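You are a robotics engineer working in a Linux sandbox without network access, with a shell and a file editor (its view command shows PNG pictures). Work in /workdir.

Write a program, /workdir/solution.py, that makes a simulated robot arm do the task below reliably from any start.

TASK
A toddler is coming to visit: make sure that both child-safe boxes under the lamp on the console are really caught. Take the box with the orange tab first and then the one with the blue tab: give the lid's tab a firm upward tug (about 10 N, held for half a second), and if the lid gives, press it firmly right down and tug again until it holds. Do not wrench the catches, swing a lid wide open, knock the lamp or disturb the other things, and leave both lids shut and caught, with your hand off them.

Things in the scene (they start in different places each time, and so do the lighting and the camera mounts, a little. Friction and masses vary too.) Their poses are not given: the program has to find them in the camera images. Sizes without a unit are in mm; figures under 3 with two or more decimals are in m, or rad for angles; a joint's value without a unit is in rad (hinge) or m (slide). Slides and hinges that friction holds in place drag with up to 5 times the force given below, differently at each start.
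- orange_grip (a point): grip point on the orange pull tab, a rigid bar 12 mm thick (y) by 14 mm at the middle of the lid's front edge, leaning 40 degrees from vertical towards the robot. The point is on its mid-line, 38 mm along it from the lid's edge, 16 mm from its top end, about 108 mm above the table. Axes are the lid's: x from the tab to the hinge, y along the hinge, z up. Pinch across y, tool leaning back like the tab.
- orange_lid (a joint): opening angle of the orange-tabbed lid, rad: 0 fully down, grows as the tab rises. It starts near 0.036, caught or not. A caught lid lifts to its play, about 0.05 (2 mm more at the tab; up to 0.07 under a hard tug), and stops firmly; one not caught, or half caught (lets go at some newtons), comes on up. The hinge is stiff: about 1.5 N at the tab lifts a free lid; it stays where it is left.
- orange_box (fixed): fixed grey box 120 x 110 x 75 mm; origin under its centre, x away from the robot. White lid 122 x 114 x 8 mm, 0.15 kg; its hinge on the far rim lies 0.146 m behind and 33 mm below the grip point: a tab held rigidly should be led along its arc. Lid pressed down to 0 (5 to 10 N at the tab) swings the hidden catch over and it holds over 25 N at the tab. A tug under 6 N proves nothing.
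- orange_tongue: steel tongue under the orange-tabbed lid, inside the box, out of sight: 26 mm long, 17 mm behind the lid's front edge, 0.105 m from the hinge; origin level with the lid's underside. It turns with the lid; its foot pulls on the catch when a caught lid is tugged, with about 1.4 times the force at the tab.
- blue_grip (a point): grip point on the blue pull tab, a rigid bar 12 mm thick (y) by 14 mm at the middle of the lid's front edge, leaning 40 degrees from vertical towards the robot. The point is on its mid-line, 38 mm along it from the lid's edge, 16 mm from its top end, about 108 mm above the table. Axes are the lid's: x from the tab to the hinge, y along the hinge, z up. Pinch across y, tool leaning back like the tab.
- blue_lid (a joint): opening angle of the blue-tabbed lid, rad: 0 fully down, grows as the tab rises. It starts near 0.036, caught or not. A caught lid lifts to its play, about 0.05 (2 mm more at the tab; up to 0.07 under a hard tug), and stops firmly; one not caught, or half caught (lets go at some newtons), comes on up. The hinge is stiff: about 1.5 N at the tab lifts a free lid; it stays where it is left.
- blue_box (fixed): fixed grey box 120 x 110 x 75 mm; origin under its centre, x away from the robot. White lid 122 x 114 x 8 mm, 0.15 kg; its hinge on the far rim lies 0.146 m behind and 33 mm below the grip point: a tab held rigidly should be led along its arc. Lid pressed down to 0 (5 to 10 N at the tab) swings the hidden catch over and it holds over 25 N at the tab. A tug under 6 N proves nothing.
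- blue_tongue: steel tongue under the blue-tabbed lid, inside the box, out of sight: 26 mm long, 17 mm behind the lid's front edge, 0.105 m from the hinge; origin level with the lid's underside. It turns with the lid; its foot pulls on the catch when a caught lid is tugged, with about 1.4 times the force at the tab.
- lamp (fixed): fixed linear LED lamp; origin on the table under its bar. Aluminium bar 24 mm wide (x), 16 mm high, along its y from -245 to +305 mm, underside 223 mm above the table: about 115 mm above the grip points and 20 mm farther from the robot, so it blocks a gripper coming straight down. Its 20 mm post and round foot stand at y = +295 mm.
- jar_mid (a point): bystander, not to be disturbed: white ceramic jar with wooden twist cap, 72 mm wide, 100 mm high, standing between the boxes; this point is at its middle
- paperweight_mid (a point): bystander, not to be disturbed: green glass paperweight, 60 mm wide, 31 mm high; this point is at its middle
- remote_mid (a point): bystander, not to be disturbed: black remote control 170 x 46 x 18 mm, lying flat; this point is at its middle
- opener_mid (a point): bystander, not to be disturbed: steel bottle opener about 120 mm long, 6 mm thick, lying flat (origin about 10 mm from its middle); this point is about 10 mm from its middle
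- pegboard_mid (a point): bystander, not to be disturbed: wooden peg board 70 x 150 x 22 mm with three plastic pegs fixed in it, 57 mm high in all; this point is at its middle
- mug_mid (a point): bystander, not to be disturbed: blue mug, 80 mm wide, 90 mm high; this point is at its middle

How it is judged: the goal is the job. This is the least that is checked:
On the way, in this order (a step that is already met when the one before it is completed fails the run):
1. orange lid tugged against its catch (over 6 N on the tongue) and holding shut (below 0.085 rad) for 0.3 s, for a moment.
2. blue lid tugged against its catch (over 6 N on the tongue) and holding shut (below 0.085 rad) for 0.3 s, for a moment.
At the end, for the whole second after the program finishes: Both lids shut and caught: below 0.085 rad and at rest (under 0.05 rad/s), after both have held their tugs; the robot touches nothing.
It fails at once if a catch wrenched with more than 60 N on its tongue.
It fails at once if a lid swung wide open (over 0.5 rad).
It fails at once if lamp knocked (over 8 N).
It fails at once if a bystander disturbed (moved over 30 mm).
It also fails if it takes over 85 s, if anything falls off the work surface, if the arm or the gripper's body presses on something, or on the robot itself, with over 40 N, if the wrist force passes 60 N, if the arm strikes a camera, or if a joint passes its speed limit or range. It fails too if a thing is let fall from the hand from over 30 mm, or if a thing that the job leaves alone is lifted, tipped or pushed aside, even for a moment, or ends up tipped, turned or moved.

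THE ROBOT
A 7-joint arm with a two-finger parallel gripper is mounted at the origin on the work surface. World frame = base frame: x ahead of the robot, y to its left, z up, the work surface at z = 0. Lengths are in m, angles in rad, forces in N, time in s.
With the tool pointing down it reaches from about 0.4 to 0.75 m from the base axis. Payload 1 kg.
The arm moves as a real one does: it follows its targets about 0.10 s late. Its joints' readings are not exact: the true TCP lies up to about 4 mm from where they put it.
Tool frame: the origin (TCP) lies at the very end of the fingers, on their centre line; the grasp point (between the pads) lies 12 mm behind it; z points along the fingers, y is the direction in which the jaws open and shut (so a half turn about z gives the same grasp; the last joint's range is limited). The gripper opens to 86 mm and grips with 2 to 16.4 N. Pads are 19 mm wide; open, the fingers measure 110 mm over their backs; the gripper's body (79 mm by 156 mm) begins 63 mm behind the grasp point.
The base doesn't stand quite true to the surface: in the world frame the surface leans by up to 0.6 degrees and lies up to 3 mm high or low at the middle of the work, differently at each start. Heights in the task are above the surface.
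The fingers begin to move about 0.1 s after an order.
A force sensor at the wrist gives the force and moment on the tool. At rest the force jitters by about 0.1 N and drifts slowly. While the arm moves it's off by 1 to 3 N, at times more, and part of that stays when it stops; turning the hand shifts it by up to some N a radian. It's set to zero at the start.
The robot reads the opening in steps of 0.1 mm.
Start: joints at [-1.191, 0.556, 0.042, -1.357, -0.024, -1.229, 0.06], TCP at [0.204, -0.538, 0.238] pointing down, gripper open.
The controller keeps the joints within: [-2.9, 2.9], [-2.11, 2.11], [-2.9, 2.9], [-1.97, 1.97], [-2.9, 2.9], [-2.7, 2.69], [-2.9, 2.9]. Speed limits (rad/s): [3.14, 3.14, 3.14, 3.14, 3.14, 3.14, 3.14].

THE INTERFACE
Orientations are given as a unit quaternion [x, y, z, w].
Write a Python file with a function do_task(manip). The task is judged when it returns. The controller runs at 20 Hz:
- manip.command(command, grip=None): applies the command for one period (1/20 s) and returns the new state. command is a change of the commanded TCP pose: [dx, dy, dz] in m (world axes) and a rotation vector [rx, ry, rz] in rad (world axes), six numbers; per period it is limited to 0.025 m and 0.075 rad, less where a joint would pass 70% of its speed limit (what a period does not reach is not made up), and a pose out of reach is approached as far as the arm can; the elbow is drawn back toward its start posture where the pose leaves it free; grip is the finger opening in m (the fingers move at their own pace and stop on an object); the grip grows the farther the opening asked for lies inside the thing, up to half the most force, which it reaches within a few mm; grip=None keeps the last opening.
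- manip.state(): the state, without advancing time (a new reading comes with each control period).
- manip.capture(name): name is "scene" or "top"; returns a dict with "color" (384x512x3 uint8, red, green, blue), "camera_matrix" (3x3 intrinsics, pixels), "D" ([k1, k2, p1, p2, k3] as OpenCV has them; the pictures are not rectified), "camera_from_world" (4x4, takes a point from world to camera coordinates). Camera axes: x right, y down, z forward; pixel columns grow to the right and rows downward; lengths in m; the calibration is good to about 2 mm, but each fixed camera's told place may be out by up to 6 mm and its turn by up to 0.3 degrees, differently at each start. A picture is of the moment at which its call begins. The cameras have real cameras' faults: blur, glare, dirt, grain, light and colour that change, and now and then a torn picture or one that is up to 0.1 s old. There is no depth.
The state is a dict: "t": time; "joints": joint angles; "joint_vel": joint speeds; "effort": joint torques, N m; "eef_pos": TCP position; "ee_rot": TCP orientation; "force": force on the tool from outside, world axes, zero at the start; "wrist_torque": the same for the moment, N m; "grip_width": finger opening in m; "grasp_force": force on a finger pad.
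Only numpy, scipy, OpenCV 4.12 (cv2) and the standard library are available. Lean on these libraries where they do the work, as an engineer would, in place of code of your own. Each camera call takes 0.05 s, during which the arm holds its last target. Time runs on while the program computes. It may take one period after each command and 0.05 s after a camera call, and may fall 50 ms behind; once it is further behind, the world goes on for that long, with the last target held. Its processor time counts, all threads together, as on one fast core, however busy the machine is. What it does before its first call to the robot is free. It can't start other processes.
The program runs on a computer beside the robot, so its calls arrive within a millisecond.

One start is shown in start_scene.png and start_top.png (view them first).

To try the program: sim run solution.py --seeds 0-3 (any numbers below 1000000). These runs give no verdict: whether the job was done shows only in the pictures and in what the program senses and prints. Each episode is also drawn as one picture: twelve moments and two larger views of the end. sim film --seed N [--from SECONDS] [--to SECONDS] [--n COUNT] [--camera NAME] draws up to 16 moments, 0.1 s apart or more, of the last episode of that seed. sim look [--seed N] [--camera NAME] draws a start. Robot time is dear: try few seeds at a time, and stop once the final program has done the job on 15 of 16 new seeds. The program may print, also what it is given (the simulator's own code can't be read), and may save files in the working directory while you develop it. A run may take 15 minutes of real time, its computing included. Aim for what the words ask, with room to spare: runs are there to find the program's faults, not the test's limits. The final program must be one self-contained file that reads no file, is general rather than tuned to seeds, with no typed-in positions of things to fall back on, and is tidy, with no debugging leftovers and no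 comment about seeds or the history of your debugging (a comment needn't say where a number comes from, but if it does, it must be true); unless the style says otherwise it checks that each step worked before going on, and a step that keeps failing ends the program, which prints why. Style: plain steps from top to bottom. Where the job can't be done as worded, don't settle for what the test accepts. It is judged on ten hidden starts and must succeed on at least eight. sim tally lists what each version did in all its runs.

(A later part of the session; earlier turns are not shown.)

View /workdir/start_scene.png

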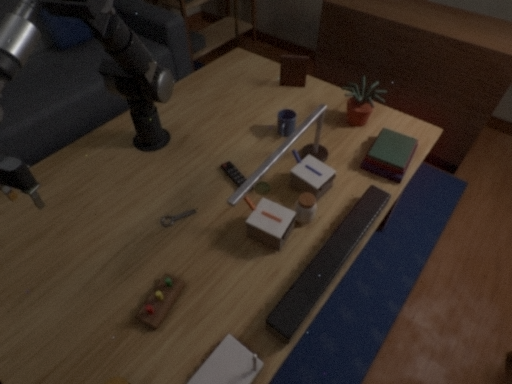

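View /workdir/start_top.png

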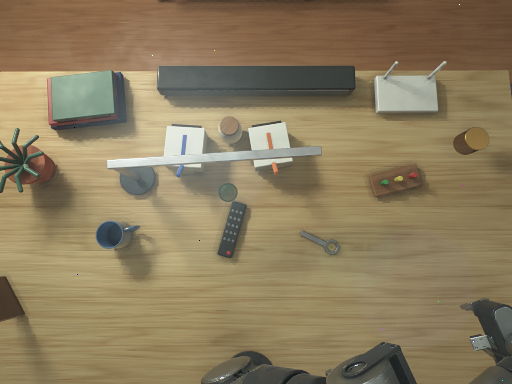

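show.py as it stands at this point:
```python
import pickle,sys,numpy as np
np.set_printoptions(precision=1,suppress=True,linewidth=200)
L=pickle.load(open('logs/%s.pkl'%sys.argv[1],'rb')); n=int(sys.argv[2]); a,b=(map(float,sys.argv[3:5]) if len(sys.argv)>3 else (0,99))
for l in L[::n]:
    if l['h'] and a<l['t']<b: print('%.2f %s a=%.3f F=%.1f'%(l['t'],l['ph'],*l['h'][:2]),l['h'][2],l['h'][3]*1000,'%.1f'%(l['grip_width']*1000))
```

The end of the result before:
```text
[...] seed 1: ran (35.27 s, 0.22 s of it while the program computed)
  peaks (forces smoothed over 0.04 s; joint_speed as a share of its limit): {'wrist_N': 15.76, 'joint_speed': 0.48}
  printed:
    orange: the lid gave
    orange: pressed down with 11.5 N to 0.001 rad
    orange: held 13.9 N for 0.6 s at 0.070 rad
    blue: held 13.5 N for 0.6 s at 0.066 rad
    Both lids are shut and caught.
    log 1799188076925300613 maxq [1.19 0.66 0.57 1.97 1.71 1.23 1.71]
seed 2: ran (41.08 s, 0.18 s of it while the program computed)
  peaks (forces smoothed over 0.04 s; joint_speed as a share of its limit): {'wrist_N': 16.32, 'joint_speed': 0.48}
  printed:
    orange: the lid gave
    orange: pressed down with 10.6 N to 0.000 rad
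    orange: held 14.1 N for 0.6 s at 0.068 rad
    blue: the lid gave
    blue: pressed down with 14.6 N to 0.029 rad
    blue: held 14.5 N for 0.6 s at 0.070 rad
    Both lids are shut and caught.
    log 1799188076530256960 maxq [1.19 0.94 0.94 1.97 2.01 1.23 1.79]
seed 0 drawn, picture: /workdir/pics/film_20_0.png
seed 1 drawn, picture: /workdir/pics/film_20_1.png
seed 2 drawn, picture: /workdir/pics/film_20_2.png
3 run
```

```bash
cd /workdir; python3 show.py 1799188076530256960 2; python3 show.py 1799188075372590932 3
```

```bash
cd /workdir; cat > fk.py <<'E'
import pickle,glob,numpy as np
from scipy.spatial.transform import Rotation as R
from scipy.optimize import least_squares
np.set_printoptions(precision=3,suppress=True,linewidth=200)
Ls=[pickle.load(open(f,'rb')) for f in sorted(glob.glob('logs/*.pkl'))]
L=sum(Ls,[])[::5]
Q=np.array([l['joints'] for l in L]);P=np.array([l['eef_pos'] for l in L]);O=R.from_quat([l['ee_rot'] for l in L])
import itertools
for sg in itertools.product([1,-1],repeat=7):
    r=R.identity(len(Q)); Rs=[r]
    for i,a in enumerate('zyzyzyz'): r=r*R.from_euler(a,Q[:,i]*sg[i]); Rs.append(r)
    d=r.inv()*O; e=(d*d[0].inv()).magnitude().max()
    if e<.05:
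        A=np.stack([Rs[k].apply(v).ravel() for k in (0,2,3,4,6) for v in ([0,0,1],[1,0,0])],1)
        x,*_=np.linalg.lstsq(A,P.ravel(),rcond=1e-8); print(sg,e,d[0].as_rotvec(),x,np.abs(A@x-P.ravel()).max())
for l in Ls[1][:150:6]: print(round(l['t'],2),l['eef_pos'],l['joints'],np.abs(l['joint_vel']).max().round(2),l['force'])
E
python3 fk.py
```

```text
8.13 pinch_tab a=0.036 F=-0.0 [-0.   0.2 -0. ] [ 0. -0. 15.] 50.0
8.23 pinch_tab a=0.036 F=-0.2 [-0.1  0.3  0.1] [ 0.  -0.1 15. ] 48.4
8.33 pinch_tab a=0.036 F=0.2 [ 0.2 -0.  -0.1] [ 0.  -0.1 15. ] 43.5
8.43 pinch_tab a=0.036 F=-0.2 [-0.1  0.1  0.1] [ 0.1 -0.1 15. ] 38.3
8.53 pinch_tab a=0.036 F=-0.2 [-0.   0.3  0.2] [ 0.  -0.1 15. ] 33.1
8.63 pinch_tab a=0.036 F=-0.0 [-0.1 -0.  -0.1] [ 0.1 -0.1 15. ] 27.9
8.73 pinch_tab a=0.036 F=0.3 [ 0.   0.1 -0.5] [ 0.1 -0.2 15. ] 22.6
8.83 pinch_tab a=0.036 F=0.0 [-0.6 -1.8 -0.9] [ 0.1  1.2 15. ] 17.3
8.93 pinch_tab a=0.036 F=1.6 [-0.6 -3.8 -3.6] [ 0.1  3.8 14.9] 12.1
9.03 pinch_tab a=0.036 F=0.9 [ 0.  -3.7 -1.5] [ 0.1  3.7 14.9] 12.1
9.13 pinch_tab a=0.036 F=-0.1 [-0.1 -3.9  0.1] [ 0.1  3.7 14.9] 12.1
9.23 pinch_tab a=0.035 F=-0.4 [-0.  -4.2  0.7] [-0.1  3.6 15. ] 12.1
9.33 relax a=0.035 F=-0.2 [ 0.3 -4.8  0.8] [-0.1  3.6 15. ] 12.1
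9.43 relax a=0.035 F=-0.7 [ 0.  -3.6  1.2] [-0.1  3.6 15. ] 12.1
9.53 relax a=0.035 F=-0.7 [ 0.2 -3.8  1.5] [-0.1  3.6 15.1] 12.1
9.63 relax a=0.034 F=-0.7 [ 0.9 -2.8  2.4] [-0.2  3.6 15.1] 11.9
9.73 relax a=0.033 F=-0.4 [ 1.5 -1.9  2.8] [-0.3  3.6 15.2] 11.9
9.83 relax a=0.033 F=0.5 [ 1.7 -0.5  1.6] [-0.3  3.6 15.2] 11.9
9.93 relax a=0.033 F=1.7 [2.4 0.1 0.5] [-0.3  3.7 15.2] 11.9
10.03 relax a=0.035 F=1.2 [2.7 1.4 1.7] [-0.   3.7 15.1] 11.9
10.13 relax a=0.035 F=0.8 [2.6 2.1 2.4] [-0.   3.7 15.1] 11.9
10.23 relax a=0.035 F=1.4 [ 1.6  2.7 -0.2] [ 0.   3.7 15.1] 11.9
10.33 relax a=0.036 F=1.7 [ 0.2  3.6 -2.6] [-0.   3.8 15. ] 11.9
10.43 relax a=0.036 F=1.2 [-1.   3.9 -3.5] [-0.   3.8 15. ] 11.9
10.53 relax a=0.035 F=1.2 [-1.5  3.6 -4.3] [-0.   3.8 15. ] 11.9
10.63 relax a=0.035 F=0.9 [-1.8  3.1 -4. ] [-0.   3.8 15. ] 11.9
10.73 relax a=0.034 F=-0.0 [-2.6  3.2 -3.6] [-0.3  3.8 15.2] 12.1
10.83 relax a=0.032 F=-0.3 [-3.3  2.3 -4.1] [-0.5  3.9 15.3] 12.1
10.93 relax a=0.031 F=-0.2 [-4.2  2.4 -5.6] [-0.6  3.9 15.3] 12.1
11.03 relax a=0.031 F=-0.4 [-3.8  2.8 -4.7] [-0.6  3.9 15.3] 12.1
11.13 relax a=0.031 F=-0.5 [-2.6  3.6 -2.8] [-0.6  4.  15.3] 12.1
11.23 relax a=0.029 F=-0.9 [-0.8  3.4  0.4] [-0.8  4.  15.6] 12.1
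11.33 relax a=0.024 F=-0.8 [1.  2.3 2.9] [-1.4  4.  16. ] 12.2
11.43 relax a=0.022 F=-1.4 [1.4 1.5 4.3] [-1.7  3.9 16.2] 12.2
11.53 relax a=0.022 F=-0.8 [ 2.  -0.4  4.2] [-1.7  3.9 16.2] 12.2
11.63 relax a=0.022 F=-0.2 [ 2.3 -1.3  3.6] [-1.7  3.9 16.2] 12.2
11.73 relax a=0.022 F=0.7 [ 2.4 -3.1  2.3] [-1.7  3.8 16.2] 12.2
11.83 tug a=0.023 F=0.5 [ 2.7 -4.2  2.9] [-1.6  3.7 16.2] 12.2
11.93 tug a=0.023 F=0.4 [ 2.5 -3.9  2.8] [-1.6  3.7 16.2] 12.2
12.03 tug a=0.022 F=0.4 [ 1.7 -4.2  1.8] [-1.6  3.7 16.1] 12.2
12.13 tug a=0.028 F=1.6 [ 2.6 -3.6  1. ] [-1.   3.7 15.7] 12.1
12.23 tug a=0.034 F=1.1 [ 2.2 -3.8  1.2] [-0.3  3.7 15.2] 12.1
12.33 tug a=0.040 F=1.8 [ 3.  -3.1  1.2] [ 0.5  3.7 14.6] 12.1
12.43 tug a=0.046 F=2.1 [ 3.5 -3.   1.4] [ 1.3  3.7 14.1] 12.1
12.53 tug a=0.049 F=6.7 [ 5.4 -3.3 -3.9] [ 1.6  3.7 13.8] 12.1
12.63 tug a=0.053 F=12.5 [  8.1  -3.9 -10.2] [ 2.1  3.8 13.5] 12.1
12.73 tug a=0.087 F=0.3 [ 5.7 -0.6  7.6] [ 6.6  3.8 11. ] 12.1
12.83 press a=0.094 F=2.0 [6.9 0.1 6.2] [ 7.4  3.8 10.5] 11.9
12.93 press a=0.095 F=2.1 [ 8.  -1.3  7.7] [ 7.6  3.8 10.4] 11.9
13.03 press a=0.096 F=1.9 [ 8.  -2.1  8. ] [ 7.8  3.7 10.3] 11.9
13.13 press a=0.098 F=2.3 [ 6.7 -2.5  5.5] [ 8.   3.7 10.2] 11.9
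13.23 press a=0.105 F=2.0 [ 5.4 -2.2  4.2] [8.9 3.7 9.7] 11.9
13.33 press a=0.110 F=2.1 [ 4.3 -2.2  2.5] [9.6 3.6 9.3] 11.9
13.43 press a=0.113 F=0.2 [ 2.9 -2.1  3.7] [10.   3.6  9.1] 11.9
13.53 press a=0.110 F=-0.2 [ 1.6 -1.3  2.6] [9.6 3.7 9.3] 11.9
13.63 press a=0.098 F=-1.6 [-2.  -1.  -0.1] [ 8.   3.7 10.2] 11.9
13.73 press a=0.079 F=-0.8 [-4.2  0.2 -4.5] [ 5.6  3.7 11.6] 11.9
13.83 press a=0.061 F=-1.0 [-5.4 -0.1 -6. ] [ 3.2  3.7 13. ] 11.9
13.93 press a=0.046 F=-0.8 [-4.6  0.5 -5. ] [ 1.4  3.7 14.2] 11.9
14.03 press a=0.033 F=-0.7 [-3.6  0.1 -4. ] [-0.3  3.7 15.3] 11.9
14.13 press a=0.028 F=-4.9 [-5.6  1.4  0.6] [-1.   3.7 15.7] 11.9
14.23 press a=0.021 F=-5.8 [-6.8  1.6  0.5] [-1.8  3.7 16.3] 11.9
14.33 press a=0.013 F=-5.9 [-6.9  1.9  0.5] [-2.7  3.7 17. ] 11.9
14.43 press a=0.007 F=-5.6 [-6.4  0.8  0.6] [-3.5  3.7 17.5] 11.9
14.53 press a=0.001 F=-5.9 [-6.1  0.8  1.5] [-4.2  3.7 18. ] 11.9
14.63 press a=0.001 F=-9.3 [-7.3  1.2  5.7] [-4.2  3.7 18.1] 11.9
14.73 press a=0.001 F=-10.0 [-7.7  1.1  6.4] [-4.3  3.7 18.1] 11.9
14.83 press a=0.000 F=-10.1 [-7.7  0.9  6.6] [-4.3  3.7 18.1] 11.9
14.93 press a=0.000 F=-9.9 [-7.9  0.8  6. ] [-4.3  3.7 18.1] 11.9
15.03 press a=0.000 F=-10.5 [-8.6  0.3  6. ] [-4.3  3.7 18.1] 11.9
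15.13 press a=0.000 F=-10.4 [-8.9  0.3  5.5] [-4.3  3.7 18.1] 11.9
15.23 press a=0.000 F=-10.6 [-8.7  0.3  6. ] [-4.3  3.7 18.1] 11.9
15.33 tug a=-0.000 F=-10.6 [-8.5  0.4  6.4] [-4.3  3.7 18.1] 11.9
15.43 tug a=-0.000 F=-11.3 [-10.2   0.3   5.1] [-4.3  3.7 18.1] 11.9
15.53 tug a=-0.001 F=-11.9 [-10.3   1.2   6.1] [-4.4  3.7 18.1] 12.1
15.63 tug a=-0.001 F=-10.6 [-9.4  2.5  5.1] [-4.4  3.8 18.1] 11.9
15.73 tug a=-0.001 F=-8.0 [-8.8  2.1  1.4] [-4.4  3.8 18.1] 12.1
15.83 tug a=-0.000 F=-5.6 [-7.3  1.5 -0.7] [-4.4  3.8 18.1] 12.1
15.93 tug a=-0.000 F=-3.8 [-6.1  1.2 -2. ] [-4.4  3.8 18. ] 12.1
16.03 tug a=-0.000 F=-1.9 [-4.9  0.2 -3.6] [-4.4  3.8 18. ] 12.1
16.13 tug a=0.001 F=-0.3 [-3.5 -0.1 -4.4] [-4.3  3.8 17.9] 12.1
16.23 tug a=0.002 F=0.0 [-3.  -0.3 -4.3] [-4.1  3.8 17.8] 12.1
16.33 tug a=0.006 F=0.4 [-1.3  0.2 -2.5] [-3.6  3.8 17.5] 12.1
16.43 tug a=0.016 F=1.8 [ 1.5  0.2 -1. ] [-2.4  3.8 16.6] 12.1
16.53 tug a=0.026 F=2.5 [3.8 0.5 1.1] [-1.2  3.8 15.8] 12.1
16.63 tug a=0.038 F=2.5 [6.2 1.4 4.5] [ 0.4  3.8 14.8] 12.1
16.73 tug a=0.050 F=2.2 [5.3 0.5 3.7] [ 1.9  3.8 13.8] 12.1
16.83 tug a=0.052 F=7.8 [ 6.3  0.2 -4.6] [ 2.1  3.8 13.6] 12.1
16.93 tug a=0.053 F=11.8 [ 9.1 -0.7 -7.5] [ 2.2  3.8 13.5] 12.1
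17.03 tug a=0.054 F=15.3 [11.7 -0.9 -9.9] [ 2.3  3.8 13.5] 12.1
17.13 tug a=0.054 F=15.9 [13.2 -0.4 -8.9] [ 2.4  3.8 13.5] 12.1
17.23 tug a=0.055 F=15.7 [14.5 -0.2 -6.7] [ 2.4  3.8 13.5] 12.1
17.33 tug a=0.063 F=13.0 [14.2 -0.2 -2.4] [ 3.8  3.8 13.2] 12.1
17.43 tug a=0.067 F=11.9 [14.6 -1.4 -0. ] [ 4.5  3.8 13.2] 12.1
17.53 relax a=0.069 F=13.7 [13.3 -1.7 -4.9] [ 4.8  3.8 13.1] 11.9
17.63 relax a=0.069 F=15.4 [12.5 -2.5 -8.9] [ 4.9  3.8 13. ] 11.9
17.73 relax a=0.080 F=14.5 [11.1 -2.4 -9.4] [ 6.3  3.8 12.3] 11.9
17.83 relax a=0.082 F=10.7 [ 8.4 -0.6 -6.6] [ 6.6  3.8 12.1] 11.9
17.93 relax a=0.081 F=4.4 [ 5.4  0.6 -0. ] [ 6.5  3.8 12.2] 11.9
18.03 relax a=0.079 F=-0.6 [1.7 1.1 3.4] [ 6.2  3.8 12.4] 11.9
18.13 relax a=0.070 F=-0.5 [-0.9  1.2 -0.4] [ 5.   3.8 13.1] 11.9
18.23 relax a=0.065 F=-1.1 [-3.8  0.2 -3.4] [ 4.4  3.8 13.5] 11.9
18.33 relax a=0.061 F=-0.8 [-4.1  0.2 -4.5] [ 3.9  3.8 13.8] 11.9
18.43 relax a=0.060 F=-1.2 [-5.3  0.6 -5.5] [ 3.8  3.8 13.9] 11.9
18.53 relax a=0.059 F=-0.4 [-5.3  1.3 -6.9] [ 3.6  3.8 14. ] 11.9
18.63 relax a=0.058 F=-0.9 [-4.   2.  -4.1] [ 3.5  3.9 14. ] 11.9
18.73 relax a=0.053 F=-1.1 [-3.1  2.  -2.5] [ 2.8  3.9 14.5] 11.9
18.83 relax a=0.045 F=-1.3 [-2.3  1.3 -1. ] [ 1.9  3.9 15.1] 11.9
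18.93 relax a=0.039 F=-1.3 [-1.   0.5  0.8] [ 1.2  3.8 15.6] 11.9
19.03 relax a=0.036 F=-1.1 [ 0.1 -0.   2. ] [ 0.8  3.8 16. ] 11.9
19.13 relax a=0.034 F=-1.2 [ 0.6 -0.5  2.9] [ 0.6  3.8 16.1] 12.1
19.23 relax a=0.033 F=-1.2 [ 1.  -0.5  3.5] [ 0.4  3.8 16.3] 11.9
19.33 relax a=0.032 F=-1.1 [ 1.2 -0.3  3.6] [ 0.4  3.8 16.3] 11.9
19.43 relax a=0.032 F=-1.2 [ 1.2 -0.3  3.7] [ 0.4  3.8 16.3] 11.9
19.53 relax a=0.032 F=0.3 [ 1.4 -0.8  1.5] [ 0.4  3.8 16.3] 11.9
19.63 relax a=0.037 F=0.9 [ 2.  -1.8  1.3] [ 0.9  3.7 15.9] 11.9
19.73 relax a=0.040 F=1.2 [ 3.  -2.5  2.2] [ 1.3  3.7 15.6] 11.9
19.83 relax a=0.041 F=1.4 [ 3.  -3.2  1.9] [ 1.5  3.7 15.5] 11.9
19.93 relax a=0.041 F=1.8 [ 2.3 -3.7  0.1] [ 1.5  3.6 15.5] 11.9
27.13 pinch_tab a=0.036 F=-0.0 [-0.1 -0.1 -0. ] [ 0.1  0.3 14.4] 50.0
27.23 pinch_tab a=0.036 F=-0.2 [-0.  -0.2  0.3] [ 0.1  0.3 14.4] 50.0
27.33 pinch_tab a=0.036 F=-0.0 [ 0.  -0.2  0.1] [ 0.2  0.3 14.4] 46.1
27.43 pinch_tab a=0.036 F=-0.2 [-0.  -0.   0.3] [ 0.2  0.3 14.4] 41.0
27.53 pinch_tab a=0.036 F=0.2 [ 0.2 -0.4 -0.1] [ 0.1  0.3 14.4] 35.8
27.63 pinch_tab a=0.036 F=0.3 [ 0.2 -0.2 -0.1] [ 0.1  0.3 14.3] 30.4
27.73 pinch_tab a=0.036 F=0.0 [0.1 0.2 0.1] [ 0.1  0.4 14.3] 25.2
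27.83 pinch_tab a=0.035 F=-0.4 [ 0.3 -1.5  1. ] [ 0.   2.1 14.4] 20.0
27.93 pinch_tab a=0.035 F=-0.7 [ 0.2 -3.3  1.5] [-0.   4.6 14.5] 14.7
28.03 pinch_tab a=0.034 F=-0.3 [-0.5 -4.9 -0.1] [-0.1  5.7 14.5] 12.2
28.13 pinch_tab a=0.034 F=0.6 [-0.2 -4.2 -1.2] [-0.1  5.8 14.5] 12.2
28.23 pinch_tab a=0.034 F=0.2 [-0.3 -3.5 -0.8] [-0.1  5.8 14.5] 12.2
28.33 pinch_tab a=0.034 F=0.3 [ 0.1 -3.6 -0.3] [-0.1  5.7 14.5] 12.1
28.43 relax a=0.034 F=0.5 [ 0.1 -3.3 -0.8] [-0.1  5.7 14.5] 12.1
28.53 relax a=0.034 F=0.5 [ 0.  -2.9 -0.9] [-0.1  5.7 14.5] 12.1
28.63 relax a=0.034 F=0.6 [ 0.1 -2.2 -1. ] [-0.1  5.7 14.5] 12.1
28.73 relax a=0.034 F=0.1 [-0.1 -1.7 -0.3] [-0.1  5.8 14.5] 12.1
28.83 relax a=0.034 F=0.0 [ 0.2 -0.9  0.2] [-0.1  5.8 14.5] 12.1
28.93 tug a=0.034 F=1.2 [ 1.  -0.2 -0.6] [-0.1  5.8 14.5] 12.1
29.03 tug a=0.034 F=3.0 [ 2.   0.2 -2.4] [-0.1  5.8 14.5] 12.1
29.13 tug a=0.036 F=2.5 [ 0.9  0.8 -3.1] [ 0.1  5.8 14.3] 12.1
29.23 tug a=0.038 F=2.1 [ 0.7  0.5 -2.6] [ 0.3  5.8 14.1] 12.1
29.33 tug a=0.044 F=2.9 [ 2.9  1.4 -1. ] [ 1.1  5.9 13.6] 12.1
29.43 tug a=0.047 F=5.9 [ 5.5  1.9 -2.6] [ 1.5  5.9 13.3] 12.1
29.53 tug a=0.048 F=8.5 [ 7.8  2.6 -3.8] [ 1.6  5.9 13.3] 12.1
29.63 tug a=0.049 F=11.7 [10.5  3.2 -5.5] [ 1.6  6.  13.2] 12.1
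29.73 tug a=0.049 F=13.1 [11.8  4.  -6.1] [ 1.7  6.  13.2] 12.1
29.83 tug a=0.049 F=14.4 [11.7  3.2 -8.5] [ 1.7  6.  13.2] 12.1
29.93 tug a=0.057 F=15.5 [12.2  1.8 -9.5] [ 2.7  6.  12.6] 12.1
30.03 tug a=0.069 F=14.2 [12.3  1.6 -7.3] [ 4.5  6.  11.8] 12.1
30.13 tug a=0.077 F=13.9 [12.4  0.1 -6.6] [ 5.5  6.  11.4] 12.1
30.23 press a=0.080 F=14.2 [13.1 -0.7 -6.1] [ 6.   6.  11.3] 12.1
30.33 press a=0.080 F=14.6 [13.9 -1.2 -5.7] [ 6.   6.  11.2] 12.1
30.43 press a=0.080 F=13.6 [13.7 -0.2 -4.1] [ 6.   6.  11.2] 12.1
30.53 press a=0.080 F=13.3 [13.5  0.7 -4. ] [ 6.1  6.  11.2] 12.1
30.63 press a=0.081 F=12.8 [13.1  1.  -3.6] [ 6.1  6.  11.2] 12.1
30.73 press a=0.081 F=10.8 [11.5  1.  -2.4] [ 6.2  6.  11.2] 12.1
30.83 press a=0.081 F=9.9 [11.1  0.6 -1.5] [ 6.2  6.  11.2] 12.1
30.93 press a=0.081 F=8.1 [ 9.8  0.3 -0.2] [ 6.2  6.  11.2] 12.1
31.03 press a=0.081 F=6.9 [9.  0.1 0.7] [ 6.2  6.  11.2] 12.1
31.13 press a=0.081 F=5.7 [ 7.8 -0.2  1. ] [ 6.2  6.  11.2] 12.1
31.23 press a=0.081 F=4.6 [ 6.9 -0.2  1.8] [ 6.3  5.9 11.2] 12.1
31.33 press a=0.081 F=3.3 [ 5.6 -0.4  2.3] [ 6.3  5.9 11.2] 12.1
31.43 press a=0.081 F=2.0 [ 4.7 -0.4  3.2] [ 6.3  5.9 11.2] 12.1
31.53 press a=0.081 F=1.2 [ 3.9 -0.6  3.5] [ 6.3  5.9 11.2] 12.1
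31.63 press a=0.081 F=0.5 [ 3.1 -0.4  3.5] [ 6.3  5.9 11.3] 12.1
31.73 press a=0.077 F=-2.0 [-0.8 -1.9  2.3] [ 5.6  5.8 11.6] 12.1
31.83 press a=0.050 F=-2.0 [-5.8 -2.8 -4.7] [ 2.3  5.7 13.8] 12.1
31.93 press a=0.037 F=-4.7 [-7.5 -3.6 -2.6] [ 0.7  5.7 14.8] 12.1
32.03 press a=0.036 F=-6.9 [-7.8 -4.1  0.9] [ 0.6  5.6 14.9] 12.1
32.13 press a=0.030 F=-8.1 [-7.4 -3.9  3.5] [-0.1  5.7 15.5] 12.1
32.23 press a=0.030 F=-11.3 [-8.1 -3.2  8.2] [-0.1  5.7 15.5] 12.1
32.33 press a=0.029 F=-13.8 [-8.3 -2.2 12.2] [-0.2  5.7 15.6] 12.1
32.43 press a=0.029 F=-14.1 [-8.3 -2.1 12.7] [-0.2  5.7 15.6] 11.9
32.53 tug a=0.000 F=-14.3 [-9.1 -1.6 11.8] [-0.2  5.7 15.6] 11.9
32.63 tug a=0.000 F=-14.5 [-9.3 -1.9 11.9] [-0.2  5.7 15.6] 11.9
32.73 tug a=0.000 F=-11.6 [-9.3 -1.4  7. ] [-0.2  5.7 15.6] 11.9
32.83 tug a=0.000 F=-9.9 [-9.9 -0.5  3.1] [-0.2  5.7 15.5] 11.9
32.93 tug a=0.000 F=-8.5 [-9.1 -0.7  1.9] [-0.2  5.7 15.5] 11.9
33.03 tug a=-0.000 F=-8.0 [-8.8 -0.9  1.5] [-0.3  5.7 15.5] 11.9
33.13 tug a=-0.000 F=-7.3 [-8.2 -1.3  1. ] [-0.3  5.7 15.5] 11.9
33.23 tug a=-0.001 F=-6.3 [-7.4 -1.7  0.5] [-0.3  5.7 15.5] 11.9
33.33 tug a=-0.001 F=-4.9 [-6.5 -0.8 -0.7] [-0.4  5.7 15.5] 11.9
33.43 tug a=-0.001 F=-3.8 [-5.7 -0.6 -1.6] [-0.4  5.7 15.5] 11.9
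33.53 tug a=-0.001 F=-2.6 [-4.6 -0.5 -1.9] [-0.4  5.7 15.5] 11.9
33.63 tug a=-0.001 F=-1.7 [-4.1 -0.2 -2.9] [-0.4  5.7 15.5] 11.9
33.73 tug a=-0.001 F=0.1 [-3.4 -0.1 -4.9] [-0.4  5.8 15.5] 11.9
33.83 tug a=-0.001 F=0.5 [-2.4  0.1 -4.3] [-0.4  5.8 15.5] 11.9
33.93 tug a=0.001 F=2.0 [-1.8  0.7 -6. ] [-0.2  5.8 15.3] 11.9
34.03 tug a=0.004 F=2.1 [-1.3  1.7 -5.5] [ 0.1  5.8 15.1] 11.9
34.13 tug a=0.010 F=1.8 [-0.9  2.4 -4.5] [ 0.9  5.9 14.5] 11.9
34.23 tug a=0.016 F=2.6 [ 0.3  3.  -4.1] [ 1.6  5.9 14. ] 11.9
34.33 tug a=0.021 F=2.4 [ 1.6  3.7 -2. ] [ 2.2  5.9 13.6] 11.9
34.43 tug a=0.025 F=2.7 [ 3.   4.2 -0.4] [ 2.8  6.  13.2] 12.1
34.53 tug a=0.030 F=3.2 [5.2 4.6 1.8] [ 3.4  6.  12.8] 12.1
34.63 tug a=0.034 F=3.5 [6.3 5.7 3. ] [ 3.8  6.1 12.6] 12.1
34.73 tug a=0.041 F=3.9 [6.6 4.9 2.6] [ 4.7  6.1 12. ] 12.1
34.83 tug a=0.049 F=6.4 [ 6.   3.7 -2.6] [ 5.8  6.1 11.2] 12.1
34.93 tug a=0.050 F=9.6 [ 6.9  3.5 -6.8] [ 5.9  6.1 11.2] 12.1
35.03 tug a=0.051 F=14.4 [  8.8   2.3 -12.4] [ 6.   6.1 11. ] 12.1
35.13 tug a=0.056 F=14.7 [ 10.2   1.  -11. ] [ 6.5  6.1 10.6] 12.1
35.23 tug a=0.060 F=14.2 [10.8 -0.3 -9.4] [ 7.1  6.1 10.3] 12.1
35.33 tug a=0.060 F=15.4 [11.9 -1.5 -9.9] [ 7.1  6.  10.3] 12.1
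35.43 tug a=0.061 F=16.3 [14.1 -2.3 -8.2] [ 7.2  6.  10.2] 12.1
35.53 tug a=0.070 F=13.2 [14.  -2.6 -3.1] [8.6 5.9 9.9] 12.1
35.63 relax a=0.082 F=10.5 [12.8 -3.7  0. ] [10.7  5.9  9.7] 11.9
35.73 relax a=0.084 F=11.3 [12.2 -3.3 -2.3] [10.9  5.9  9.6] 11.9
35.83 relax a=0.084 F=11.6 [11.3 -1.9 -4. ] [10.9  5.9  9.6] 11.9
35.93 relax a=0.084 F=12.6 [11.  -1.1 -6.3] [11.   6.   9.5] 11.9
36.03 relax a=0.084 F=10.7 [ 9.8 -1.2 -4.6] [11.   5.9  9.5] 11.9
36.13 relax a=0.084 F=9.1 [ 9.4 -1.2 -2.5] [11.   5.9  9.6] 11.9
36.23 relax a=0.084 F=8.0 [ 8.4 -1.4 -1.9] [11.   5.9  9.6] 11.9
36.33 relax a=0.084 F=7.0 [ 7.4 -1.3 -1.5] [11.   5.9  9.5] 11.9
36.43 relax a=0.085 F=6.0 [ 6.3 -1.9 -1.5] [11.   5.9  9.5] 11.9
36.53 relax a=0.083 F=-0.5 [ 1.8 -2.7  3.4] [10.8  5.8  9.6] 11.9
36.63 relax a=0.079 F=-1.2 [-0.6 -3.   1.3] [10.3  5.8 10. ] 11.9
36.73 relax a=0.068 F=-1.7 [-4.5 -3.4 -3.4] [ 8.8  5.7 10.8] 11.9
36.83 relax a=0.063 F=-1.6 [-5.7 -4.3 -5.3] [ 8.2  5.7 11.1] 11.9
36.93 relax a=0.058 F=-2.0 [-4.2 -3.3 -2.6] [ 7.5  5.7 11.6] 11.9
37.03 relax a=0.050 F=-2.6 [-3.4 -2.3 -0.4] [ 6.6  5.7 12.3] 11.9
37.13 relax a=0.039 F=-2.5 [-4.4 -1.4 -1.9] [ 5.2  5.7 13.1] 11.9
37.23 relax a=0.030 F=-3.4 [-4.3 -0.6 -0.1] [ 4.1  5.8 13.9] 11.9
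37.33 relax a=0.029 F=-6.6 [-5.3  0.7  4. ] [ 4.   5.8 14. ] 11.9
37.43 relax a=0.029 F=-7.0 [-5.4  1.2  4.5] [ 4.   5.8 14. ] 11.9
37.53 relax a=0.029 F=-5.4 [-6.2  1.4  0.5] [ 3.9  5.8 14. ] 11.9
37.63 relax a=0.028 F=-5.7 [-6.5  0.9  0.8] [ 3.9  5.8 14. ] 11.9
37.73 relax a=0.028 F=-4.2 [-5.5  1.  -0.4] [ 3.8  5.8 14. ] 11.9
37.83 relax a=0.028 F=-3.2 [-5.   1.4 -1.5] [ 3.8  5.9 14.1] 11.9
37.93 relax a=0.027 F=-2.7 [-3.7  1.3 -0.5] [ 3.8  5.9 14.1] 11.9
38.03 relax a=0.028 F=-1.2 [-1.9  1.5 -0.6] [ 3.8  5.9 14.1] 11.9
8.11 pinch_tab a=0.036 F=0.0 [-0.1 -0.  -0.2] [ 0.7 -0.3 15.1] 50.0
8.26 pinch_tab a=0.036 F=-0.3 [-0.4  0.1 -0.1] [ 0.7 -0.3 15.1] 46.1
8.41 pinch_tab a=0.036 F=-0.1 [ 0.  -0.1  0.2] [ 0.8 -0.3 15.1] 38.3
8.56 pinch_tab a=0.036 F=-0.2 [-0.3  0.1  0.1] [ 0.8 -0.2 15.1] 30.4
8.71 pinch_tab a=0.036 F=-0.1 [-0.1 -0.2  0.1] [ 0.8 -0.3 15. ] 22.6
8.86 pinch_tab a=0.036 F=1.0 [ 0.5 -1.3 -1. ] [ 0.7  0.9 15. ] 14.7
9.01 pinch_tab a=0.036 F=-0.1 [-0.1 -2.2  0. ] [ 0.7  2.  14.9] 12.1
9.16 pinch_tab a=0.036 F=-0.8 [ 0.  -1.9  1.4] [ 0.7  2.  14.9] 12.1
9.31 relax a=0.036 F=-0.7 [ 0.1 -2.1  1.3] [ 0.7  2.  14.9] 12.1
9.46 relax a=0.036 F=-0.5 [ 0.  -1.5  0.8] [ 0.7  2.  14.9] 12.1
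9.61 relax a=0.036 F=-0.2 [-0.1 -1.3  0.2] [ 0.7  2.  14.9] 12.1
9.76 tug a=0.036 F=-0.1 [ 0.  -0.8  0.1] [ 0.7  2.  14.9] 12.1
9.91 tug a=0.036 F=1.3 [ 1.5 -0.6 -0.1] [ 0.7  2.  14.9] 12.1
10.06 tug a=0.036 F=1.0 [2.4 1.1 1.7] [ 0.7  2.1 14.9] 12.1
10.21 tug a=0.040 F=3.6 [4.7 1.8 0.3] [ 1.1  2.1 14.6] 12.1
10.36 tug a=0.058 F=6.5 [ 5.6  1.  -3.4] [ 3.4  2.2 13. ] 12.1
10.51 press a=0.087 F=4.1 [5.8 2.4 1.2] [ 7.1  2.3 10.7] 12.1
10.66 press a=0.093 F=3.4 [6.4 2.5 3.1] [ 7.9  2.3 10.3] 12.1
10.81 press a=0.093 F=3.0 [6.8 1.8 4.4] [ 7.9  2.3 10.3] 12.1
10.96 press a=0.094 F=2.9 [5.2 0.7 2.5] [ 8.   2.3 10.3] 12.1
11.11 press a=0.094 F=3.3 [ 3.9 -1.9 -0.1] [ 8.   2.2 10.3] 12.2
11.26 press a=0.095 F=1.7 [-0.5 -3.1 -3.7] [ 8.1  2.1 10.2] 12.1
11.41 press a=0.080 F=-1.9 [-4.6 -3.1 -3.3] [ 6.2  2.1 11.3] 12.1
11.56 press a=0.058 F=-2.7 [-4.5 -1.2 -1.7] [ 3.5  2.  13.1] 12.1
11.71 press a=0.038 F=-3.0 [-5.6  0.2 -2.7] [ 1.   2.  14.7] 12.1
11.86 press a=0.026 F=-6.3 [-6.1  1.5  2.3] [-0.5  2.  15.7] 12.1
12.01 press a=0.019 F=-6.8 [-6.7  0.8  2.4] [-1.5  2.1 16.4] 12.1
12.16 press a=0.014 F=-7.2 [-6.8  1.3  2.8] [-2.   2.  16.8] 12.1
12.31 press a=0.009 F=-7.6 [-6.8  0.8  3.5] [-2.6  2.  17.2] 12.1
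12.46 press a=0.004 F=-7.7 [-6.7  0.8  3.8] [-3.2  2.1 17.7] 12.1
12.61 press a=-0.001 F=-8.3 [-7.2  0.6  4.1] [-3.8  2.1 18.1] 12.1
12.76 press a=-0.001 F=-10.2 [-8.3  0.4  5.9] [-3.8  2.1 18.2] 12.1
12.91 press a=-0.001 F=-10.4 [-8.8  0.1  5.6] [-3.8  2.1 18.2] 12.1
13.06 tug a=-0.000 F=-10.8 [-9.7 -0.1  5. ] [-3.8  2.1 18.2] 12.1
13.21 tug a=-0.000 F=-10.0 [-10.5  -1.3   2.5] [-3.9  2.  18.2] 12.1
13.36 tug a=-0.001 F=-9.7 [-9.  -0.8  4.2] [-3.9  2.  18.2] 12.1
13.51 tug a=-0.001 F=-10.7 [-8.4  0.6  6.6] [-4.   2.1 18.2] 12.1
13.66 tug a=-0.002 F=-9.0 [-7.8  1.2  4.5] [-4.1  2.1 18.2] 12.1
13.81 tug a=-0.001 F=-4.7 [-5.7  1.2  0. ] [-4.1  2.1 18.2] 12.1
13.96 tug a=-0.001 F=-1.7 [-3.8  0.7 -2.5] [-4.1  2.1 18.1] 12.1
14.11 tug a=-0.000 F=0.2 [-2.4  0.9 -3.8] [-4.   2.2 18. ] 12.1
14.26 tug a=0.007 F=3.1 [ 1.5  0.5 -3.3] [-3.1  2.2 17.4] 12.1
14.41 tug a=0.024 F=4.1 [5.1 0.7 0.1] [-1.1  2.2 15.9] 12.1
14.56 tug a=0.043 F=3.8 [6.9 0.5 3.1] [ 1.3  2.2 14.4] 12.1
14.71 tug a=0.052 F=7.8 [ 7.1 -0.4 -3.4] [ 2.5  2.2 13.6] 12.2
14.86 tug a=0.054 F=12.6 [11.  -1.9 -6.4] [ 2.6  2.2 13.5] 12.2
15.01 tug a=0.055 F=15.5 [13.5 -3.2 -7.7] [ 2.9  2.2 13.3] 12.2
15.16 tug a=0.056 F=13.9 [14.3 -1.7 -3.8] [ 2.9  2.2 13.4] 12.1
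15.31 tug a=0.056 F=12.8 [14.9 -0.5 -1. ] [ 3.   2.2 13.4] 12.1
15.46 relax a=0.056 F=14.1 [12.5 -1.  -6.7] [ 3.   2.2 13.3] 12.1
15.61 relax a=0.057 F=14.2 [11.6 -1.9 -8.3] [ 3.1  2.1 13.3] 12.1
15.76 relax a=0.058 F=13.7 [  9.   -1.7 -11. ] [ 3.3  2.1 13.2] 12.1
15.91 relax a=0.060 F=14.2 [  8.1  -1.5 -13.1] [ 3.4  2.1 13. ] 12.1
16.06 relax a=0.058 F=2.6 [ 4.1 -1.   1.3] [ 3.3  2.1 13.2] 12.1
16.21 relax a=0.050 F=-1.5 [ 1.3 -0.4  4.3] [ 2.4  2.1 13.9] 12.1
16.36 relax a=0.043 F=-2.6 [-2.6 -0.3  1. ] [ 1.4  2.1 14.4] 12.1
16.51 relax a=0.037 F=-2.6 [-4.4 -0.1 -1.8] [ 0.7  2.  14.9] 12.1
16.66 relax a=0.034 F=-2.7 [-6.8 -0.2 -5.1] [ 0.3  2.  15.1] 12.1
16.81 relax a=0.033 F=-2.4 [-6.1  1.5 -4.5] [ 0.1  2.1 15.2] 12.1
16.96 relax a=0.032 F=-2.6 [-4.4  3.  -1.7] [-0.   2.2 15.3] 12.1
17.11 relax a=0.027 F=-3.5 [-3.5  4.3  1.1] [-0.6  2.2 15.7] 12.1
17.26 relax a=0.020 F=-2.9 [-0.8  3.8  3.8] [-1.5  2.3 16.3] 12.1
17.41 relax a=0.017 F=-2.3 [0.6 2.9 4.8] [-1.9  2.3 16.6] 12.1
17.56 relax a=0.016 F=1.7 [2.4 0.9 0.4] [-2.   2.2 16.7] 12.2
17.71 relax a=0.024 F=3.6 [ 3.7 -0.2 -1. ] [-1.   2.2 15.9] 12.2
17.86 relax a=0.030 F=4.4 [5.6 0.3 0.2] [-0.3  2.2 15.5] 12.2
25.66 pinch_tab a=0.036 F=0.1 [ 0.1  0.1 -0.1] [ 0.3  0.3 14.3] 50.0
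25.81 pinch_tab a=0.036 F=-0.2 [-0.1 -0.   0.1] [ 0.2  0.3 14.3] 43.5
25.96 pinch_tab a=0.036 F=-0.1 [ 0.  -0.3  0.1] [ 0.2  0.3 14.3] 35.8
26.11 pinch_tab a=0.036 F=-0.5 [-0.5 -0.1  0.1] [ 0.2  0.3 14.3] 27.9
26.26 pinch_tab a=0.035 F=-0.2 [ 0.  -1.   0.3] [ 0.2  2.  14.4] 20.0
26.41 pinch_tab a=0.031 F=0.2 [ 0.3 -4.5  0. ] [-0.3  5.8 14.7] 12.2
26.56 pinch_tab a=0.031 F=0.6 [ 0.3 -4.5 -0.6] [-0.4  5.7 14.7] 12.1
26.71 pinch_tab a=0.031 F=1.4 [ 0.4 -4.9 -1.8] [-0.4  5.6 14.7] 12.1
26.86 relax a=0.031 F=1.3 [ 0.7 -4.2 -1.2] [-0.3  5.6 14.7] 12.1
27.01 relax a=0.031 F=1.3 [ 0.5 -3.2 -1.5] [-0.3  5.6 14.7] 12.1
27.16 relax a=0.031 F=1.4 [ 0.9 -1.7 -1.1] [-0.3  5.7 14.7] 12.1
27.31 relax a=0.031 F=1.0 [ 1.  -0.2 -0.4] [-0.3  5.7 14.7] 12.1
27.46 tug a=0.031 F=0.7 [ 0.8  0.9 -0. ] [-0.3  5.8 14.7] 12.1
27.61 tug a=0.032 F=2.0 [ 1.9  2.7 -0.8] [-0.2  5.8 14.7] 12.1
27.76 tug a=0.039 F=2.3 [ 1.3  4.8 -2.2] [ 0.6  5.9 14.1] 12.1
27.91 tug a=0.043 F=2.2 [ 2.6  3.3 -0.2] [ 1.1  5.9 13.7] 12.1
28.06 tug a=0.045 F=3.7 [ 4.5  2.5 -0.2] [ 1.4  5.9 13.5] 12.1
28.21 tug a=0.047 F=8.6 [ 7.7  2.6 -4. ] [ 1.5  5.9 13.4] 12.1
28.36 tug a=0.048 F=12.5 [10.7  2.8 -6.7] [ 1.7  5.9 13.2] 12.1
28.51 tug a=0.049 F=14.3 [12.9  2.6 -6.4] [ 1.8  6.  13.2] 12.2
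28.66 tug a=0.050 F=15.5 [12.2  2.5 -9.6] [ 1.9  6.  13.1] 12.2
28.81 tug a=0.069 F=13.4 [11.4  1.1 -7.2] [ 4.6  6.  11.8] 12.2
28.96 relax a=0.080 F=13.3 [11.1 -1.4 -7.4] [ 6.1  6.  11.1] 12.2
29.11 relax a=0.081 F=10.3 [11.1 -4.6 -2. ] [ 6.2  5.8 11.2] 12.2
29.26 relax a=0.080 F=9.4 [ 9.7 -4.2 -2.6] [ 6.2  5.7 11.2] 12.1
29.41 relax a=0.081 F=7.9 [ 7.6 -4.1 -2.8] [ 6.2  5.7 11.1] 12.1
29.56 relax a=0.081 F=7.5 [ 6.9 -2.9 -3.1] [ 6.2  5.7 11.1] 12.1
29.71 relax a=0.080 F=2.6 [ 2.5 -2.4 -1. ] [ 6.1  5.7 11.3] 12.1
29.86 relax a=0.073 F=-0.1 [-2.  -1.2 -2.7] [ 5.3  5.7 11.8] 12.1
30.01 relax a=0.058 F=-0.8 [-4.8 -2.6 -5.4] [ 3.4  5.6 13. ] 12.1
30.16 relax a=0.054 F=-1.5 [-4.7 -2.8 -4. ] [ 2.9  5.6 13.3] 12.1
30.31 relax a=0.046 F=-4.4 [-3.7 -1.8  2.4] [ 1.9  5.6 14. ] 12.1
30.46 relax a=0.036 F=-5.8 [-3.8 -1.1  4.7] [ 0.7  5.7 14.9] 12.1
30.61 relax a=0.033 F=-5.9 [-3.5 -0.2  5.2] [ 0.3  5.7 15.2] 12.1
30.76 relax a=0.033 F=-3.0 [-4.3  1.  -1. ] [ 0.3  5.8 15.1] 12.1
30.91 relax a=0.034 F=-1.8 [-2.9  2.2 -1.1] [ 0.4  5.8 15. ] 12.1
31.06 relax a=0.035 F=-0.4 [-1.2  3.1 -1. ] [ 0.5  5.9 14.9] 12.1
31.21 relax a=0.035 F=-0.2 [-0.   2.9  0.3] [ 0.5  5.9 14.9] 12.1
```

```text
(1, 1, 1, -1, 1, -1, 1) 6.484984844005962e-16 [0.    0.    3.142] [ 0.528 -0.011  0.168  0.143  0.168 -0.305  0.551  0.018  0.417 -0.012] 0.06539465106462117
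0.73 [ 0.204 -0.533  0.229] [-1.191  0.566  0.044 -1.366 -0.021 -1.229  0.06 ] 0.0 [ 0.154 -0.378  0.621]
1.03 [ 0.206 -0.534  0.234] [-1.188  0.555  0.043 -1.371 -0.022 -1.217  0.058] 0.1 [ 0.029 -0.513  1.668]
1.33 [ 0.218 -0.522  0.235] [-1.166  0.524  0.043 -1.421 -0.011 -1.172  0.048] 0.22 [-0.005 -1.4   -0.258]
1.63 [ 0.235 -0.503  0.231] [-1.131  0.483  0.041 -1.5    0.007 -1.099  0.031] 0.3 [ 0.223 -0.799  0.38 ]
1.93 [ 0.259 -0.476  0.226] [-1.081  0.434  0.041 -1.598  0.029 -1.002  0.009] 0.35 [-1.868 -0.561  0.886]
2.23 [ 0.286 -0.444  0.22 ] [-1.017  0.382  0.041 -1.707  0.054 -0.887 -0.014] 0.41 [-0.614  0.494  0.42 ]
2.53 [ 0.319 -0.408  0.213] [-0.939  0.335  0.046 -1.816  0.08  -0.757 -0.036] 0.45 [-0.22  -0.331  1.66 ]
2.83 [ 0.358 -0.366  0.205] [-0.833  0.302  0.045 -1.913  0.112 -0.618 -0.061] 0.49 [-1.039  1.01  -0.503]
3.13 [ 0.396 -0.324  0.201] [-0.614  0.308 -0.091 -1.957  0.231 -0.49  -0.164] 0.9 [ 0.518 -0.518  2.08 ]
3.43 [ 0.433 -0.282  0.192] [-0.364  0.359 -0.269 -1.964  0.453 -0.39  -0.361] 0.82 [-0.586  0.891  1.354]
3.73 [ 0.468 -0.243  0.184] [-0.192  0.409 -0.369 -1.965  0.706 -0.311 -0.596] 0.85 [-0.732 -1.164  1.036]
4.03 [ 0.499 -0.209  0.177] [-0.098  0.445 -0.395 -1.965  0.961 -0.248 -0.851] 0.88 [ 1.659 -0.568  0.257]
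4.33 [ 0.523 -0.184  0.172] [-0.064  0.467 -0.384 -1.966  1.222 -0.202 -1.131] 1.0 [0.958 0.364 0.651]
4.63 [ 0.543 -0.163  0.167] [-0.057  0.484 -0.362 -1.966  1.5   -0.183 -1.437] 0.98 [-0.397 -0.13   1.983]
4.93 [ 0.555 -0.145  0.163] [-0.032  0.507 -0.374 -1.966  1.713 -0.198 -1.662] 0.46 [-0.423  0.364  0.855]
5.23 [ 0.559 -0.14   0.158] [ 0.016  0.54  -0.434 -1.957  1.783 -0.233 -1.718] 0.15 [-0.189  0.11   0.977]
5.53 [ 0.56  -0.139  0.154] [ 0.041  0.562 -0.464 -1.947  1.776 -0.249 -1.693] 0.14 [-1.086  0.273  1.299]
5.83 [ 0.56  -0.137  0.149] [ 0.057  0.577 -0.478 -1.941  1.756 -0.257 -1.666] 0.06 [-0.184 -0.041  1.548]
6.13 [ 0.56  -0.137  0.149] [ 0.068  0.583 -0.495 -1.938  1.754 -0.265 -1.658] 0.05 [-0.243  0.057  1.323]
6.43 [ 0.564 -0.138  0.144] [ 0.075  0.607 -0.511 -1.927  1.782 -0.283 -1.677] 0.21 [0.019 0.027 1.101]
6.73 [ 0.577 -0.141  0.127] [ 0.08   0.671 -0.537 -1.899  1.855 -0.319 -1.728] 0.24 [0.959 0.364 0.541]
7.03 [ 0.59  -0.144  0.11 ] [ 0.086  0.739 -0.563 -1.865  1.913 -0.356 -1.756] 0.19 [-0.282  0.526  1.097]
7.33 [ 0.597 -0.146  0.102] [ 0.096  0.776 -0.584 -1.846  1.934 -0.379 -1.76 ] 0.06 [-0.502  0.241  0.778]
7.63 [ 0.597 -0.146  0.102] [ 0.106  0.784 -0.601 -1.843  1.934 -0.39  -1.747] 0.05 [-0.425  0.019  0.921]
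7.93 [ 0.597 -0.146  0.102] [ 0.114  0.79  -0.612 -1.841  1.932 -0.397 -1.738] 0.03 [-0.576 -0.208  1.161]
```

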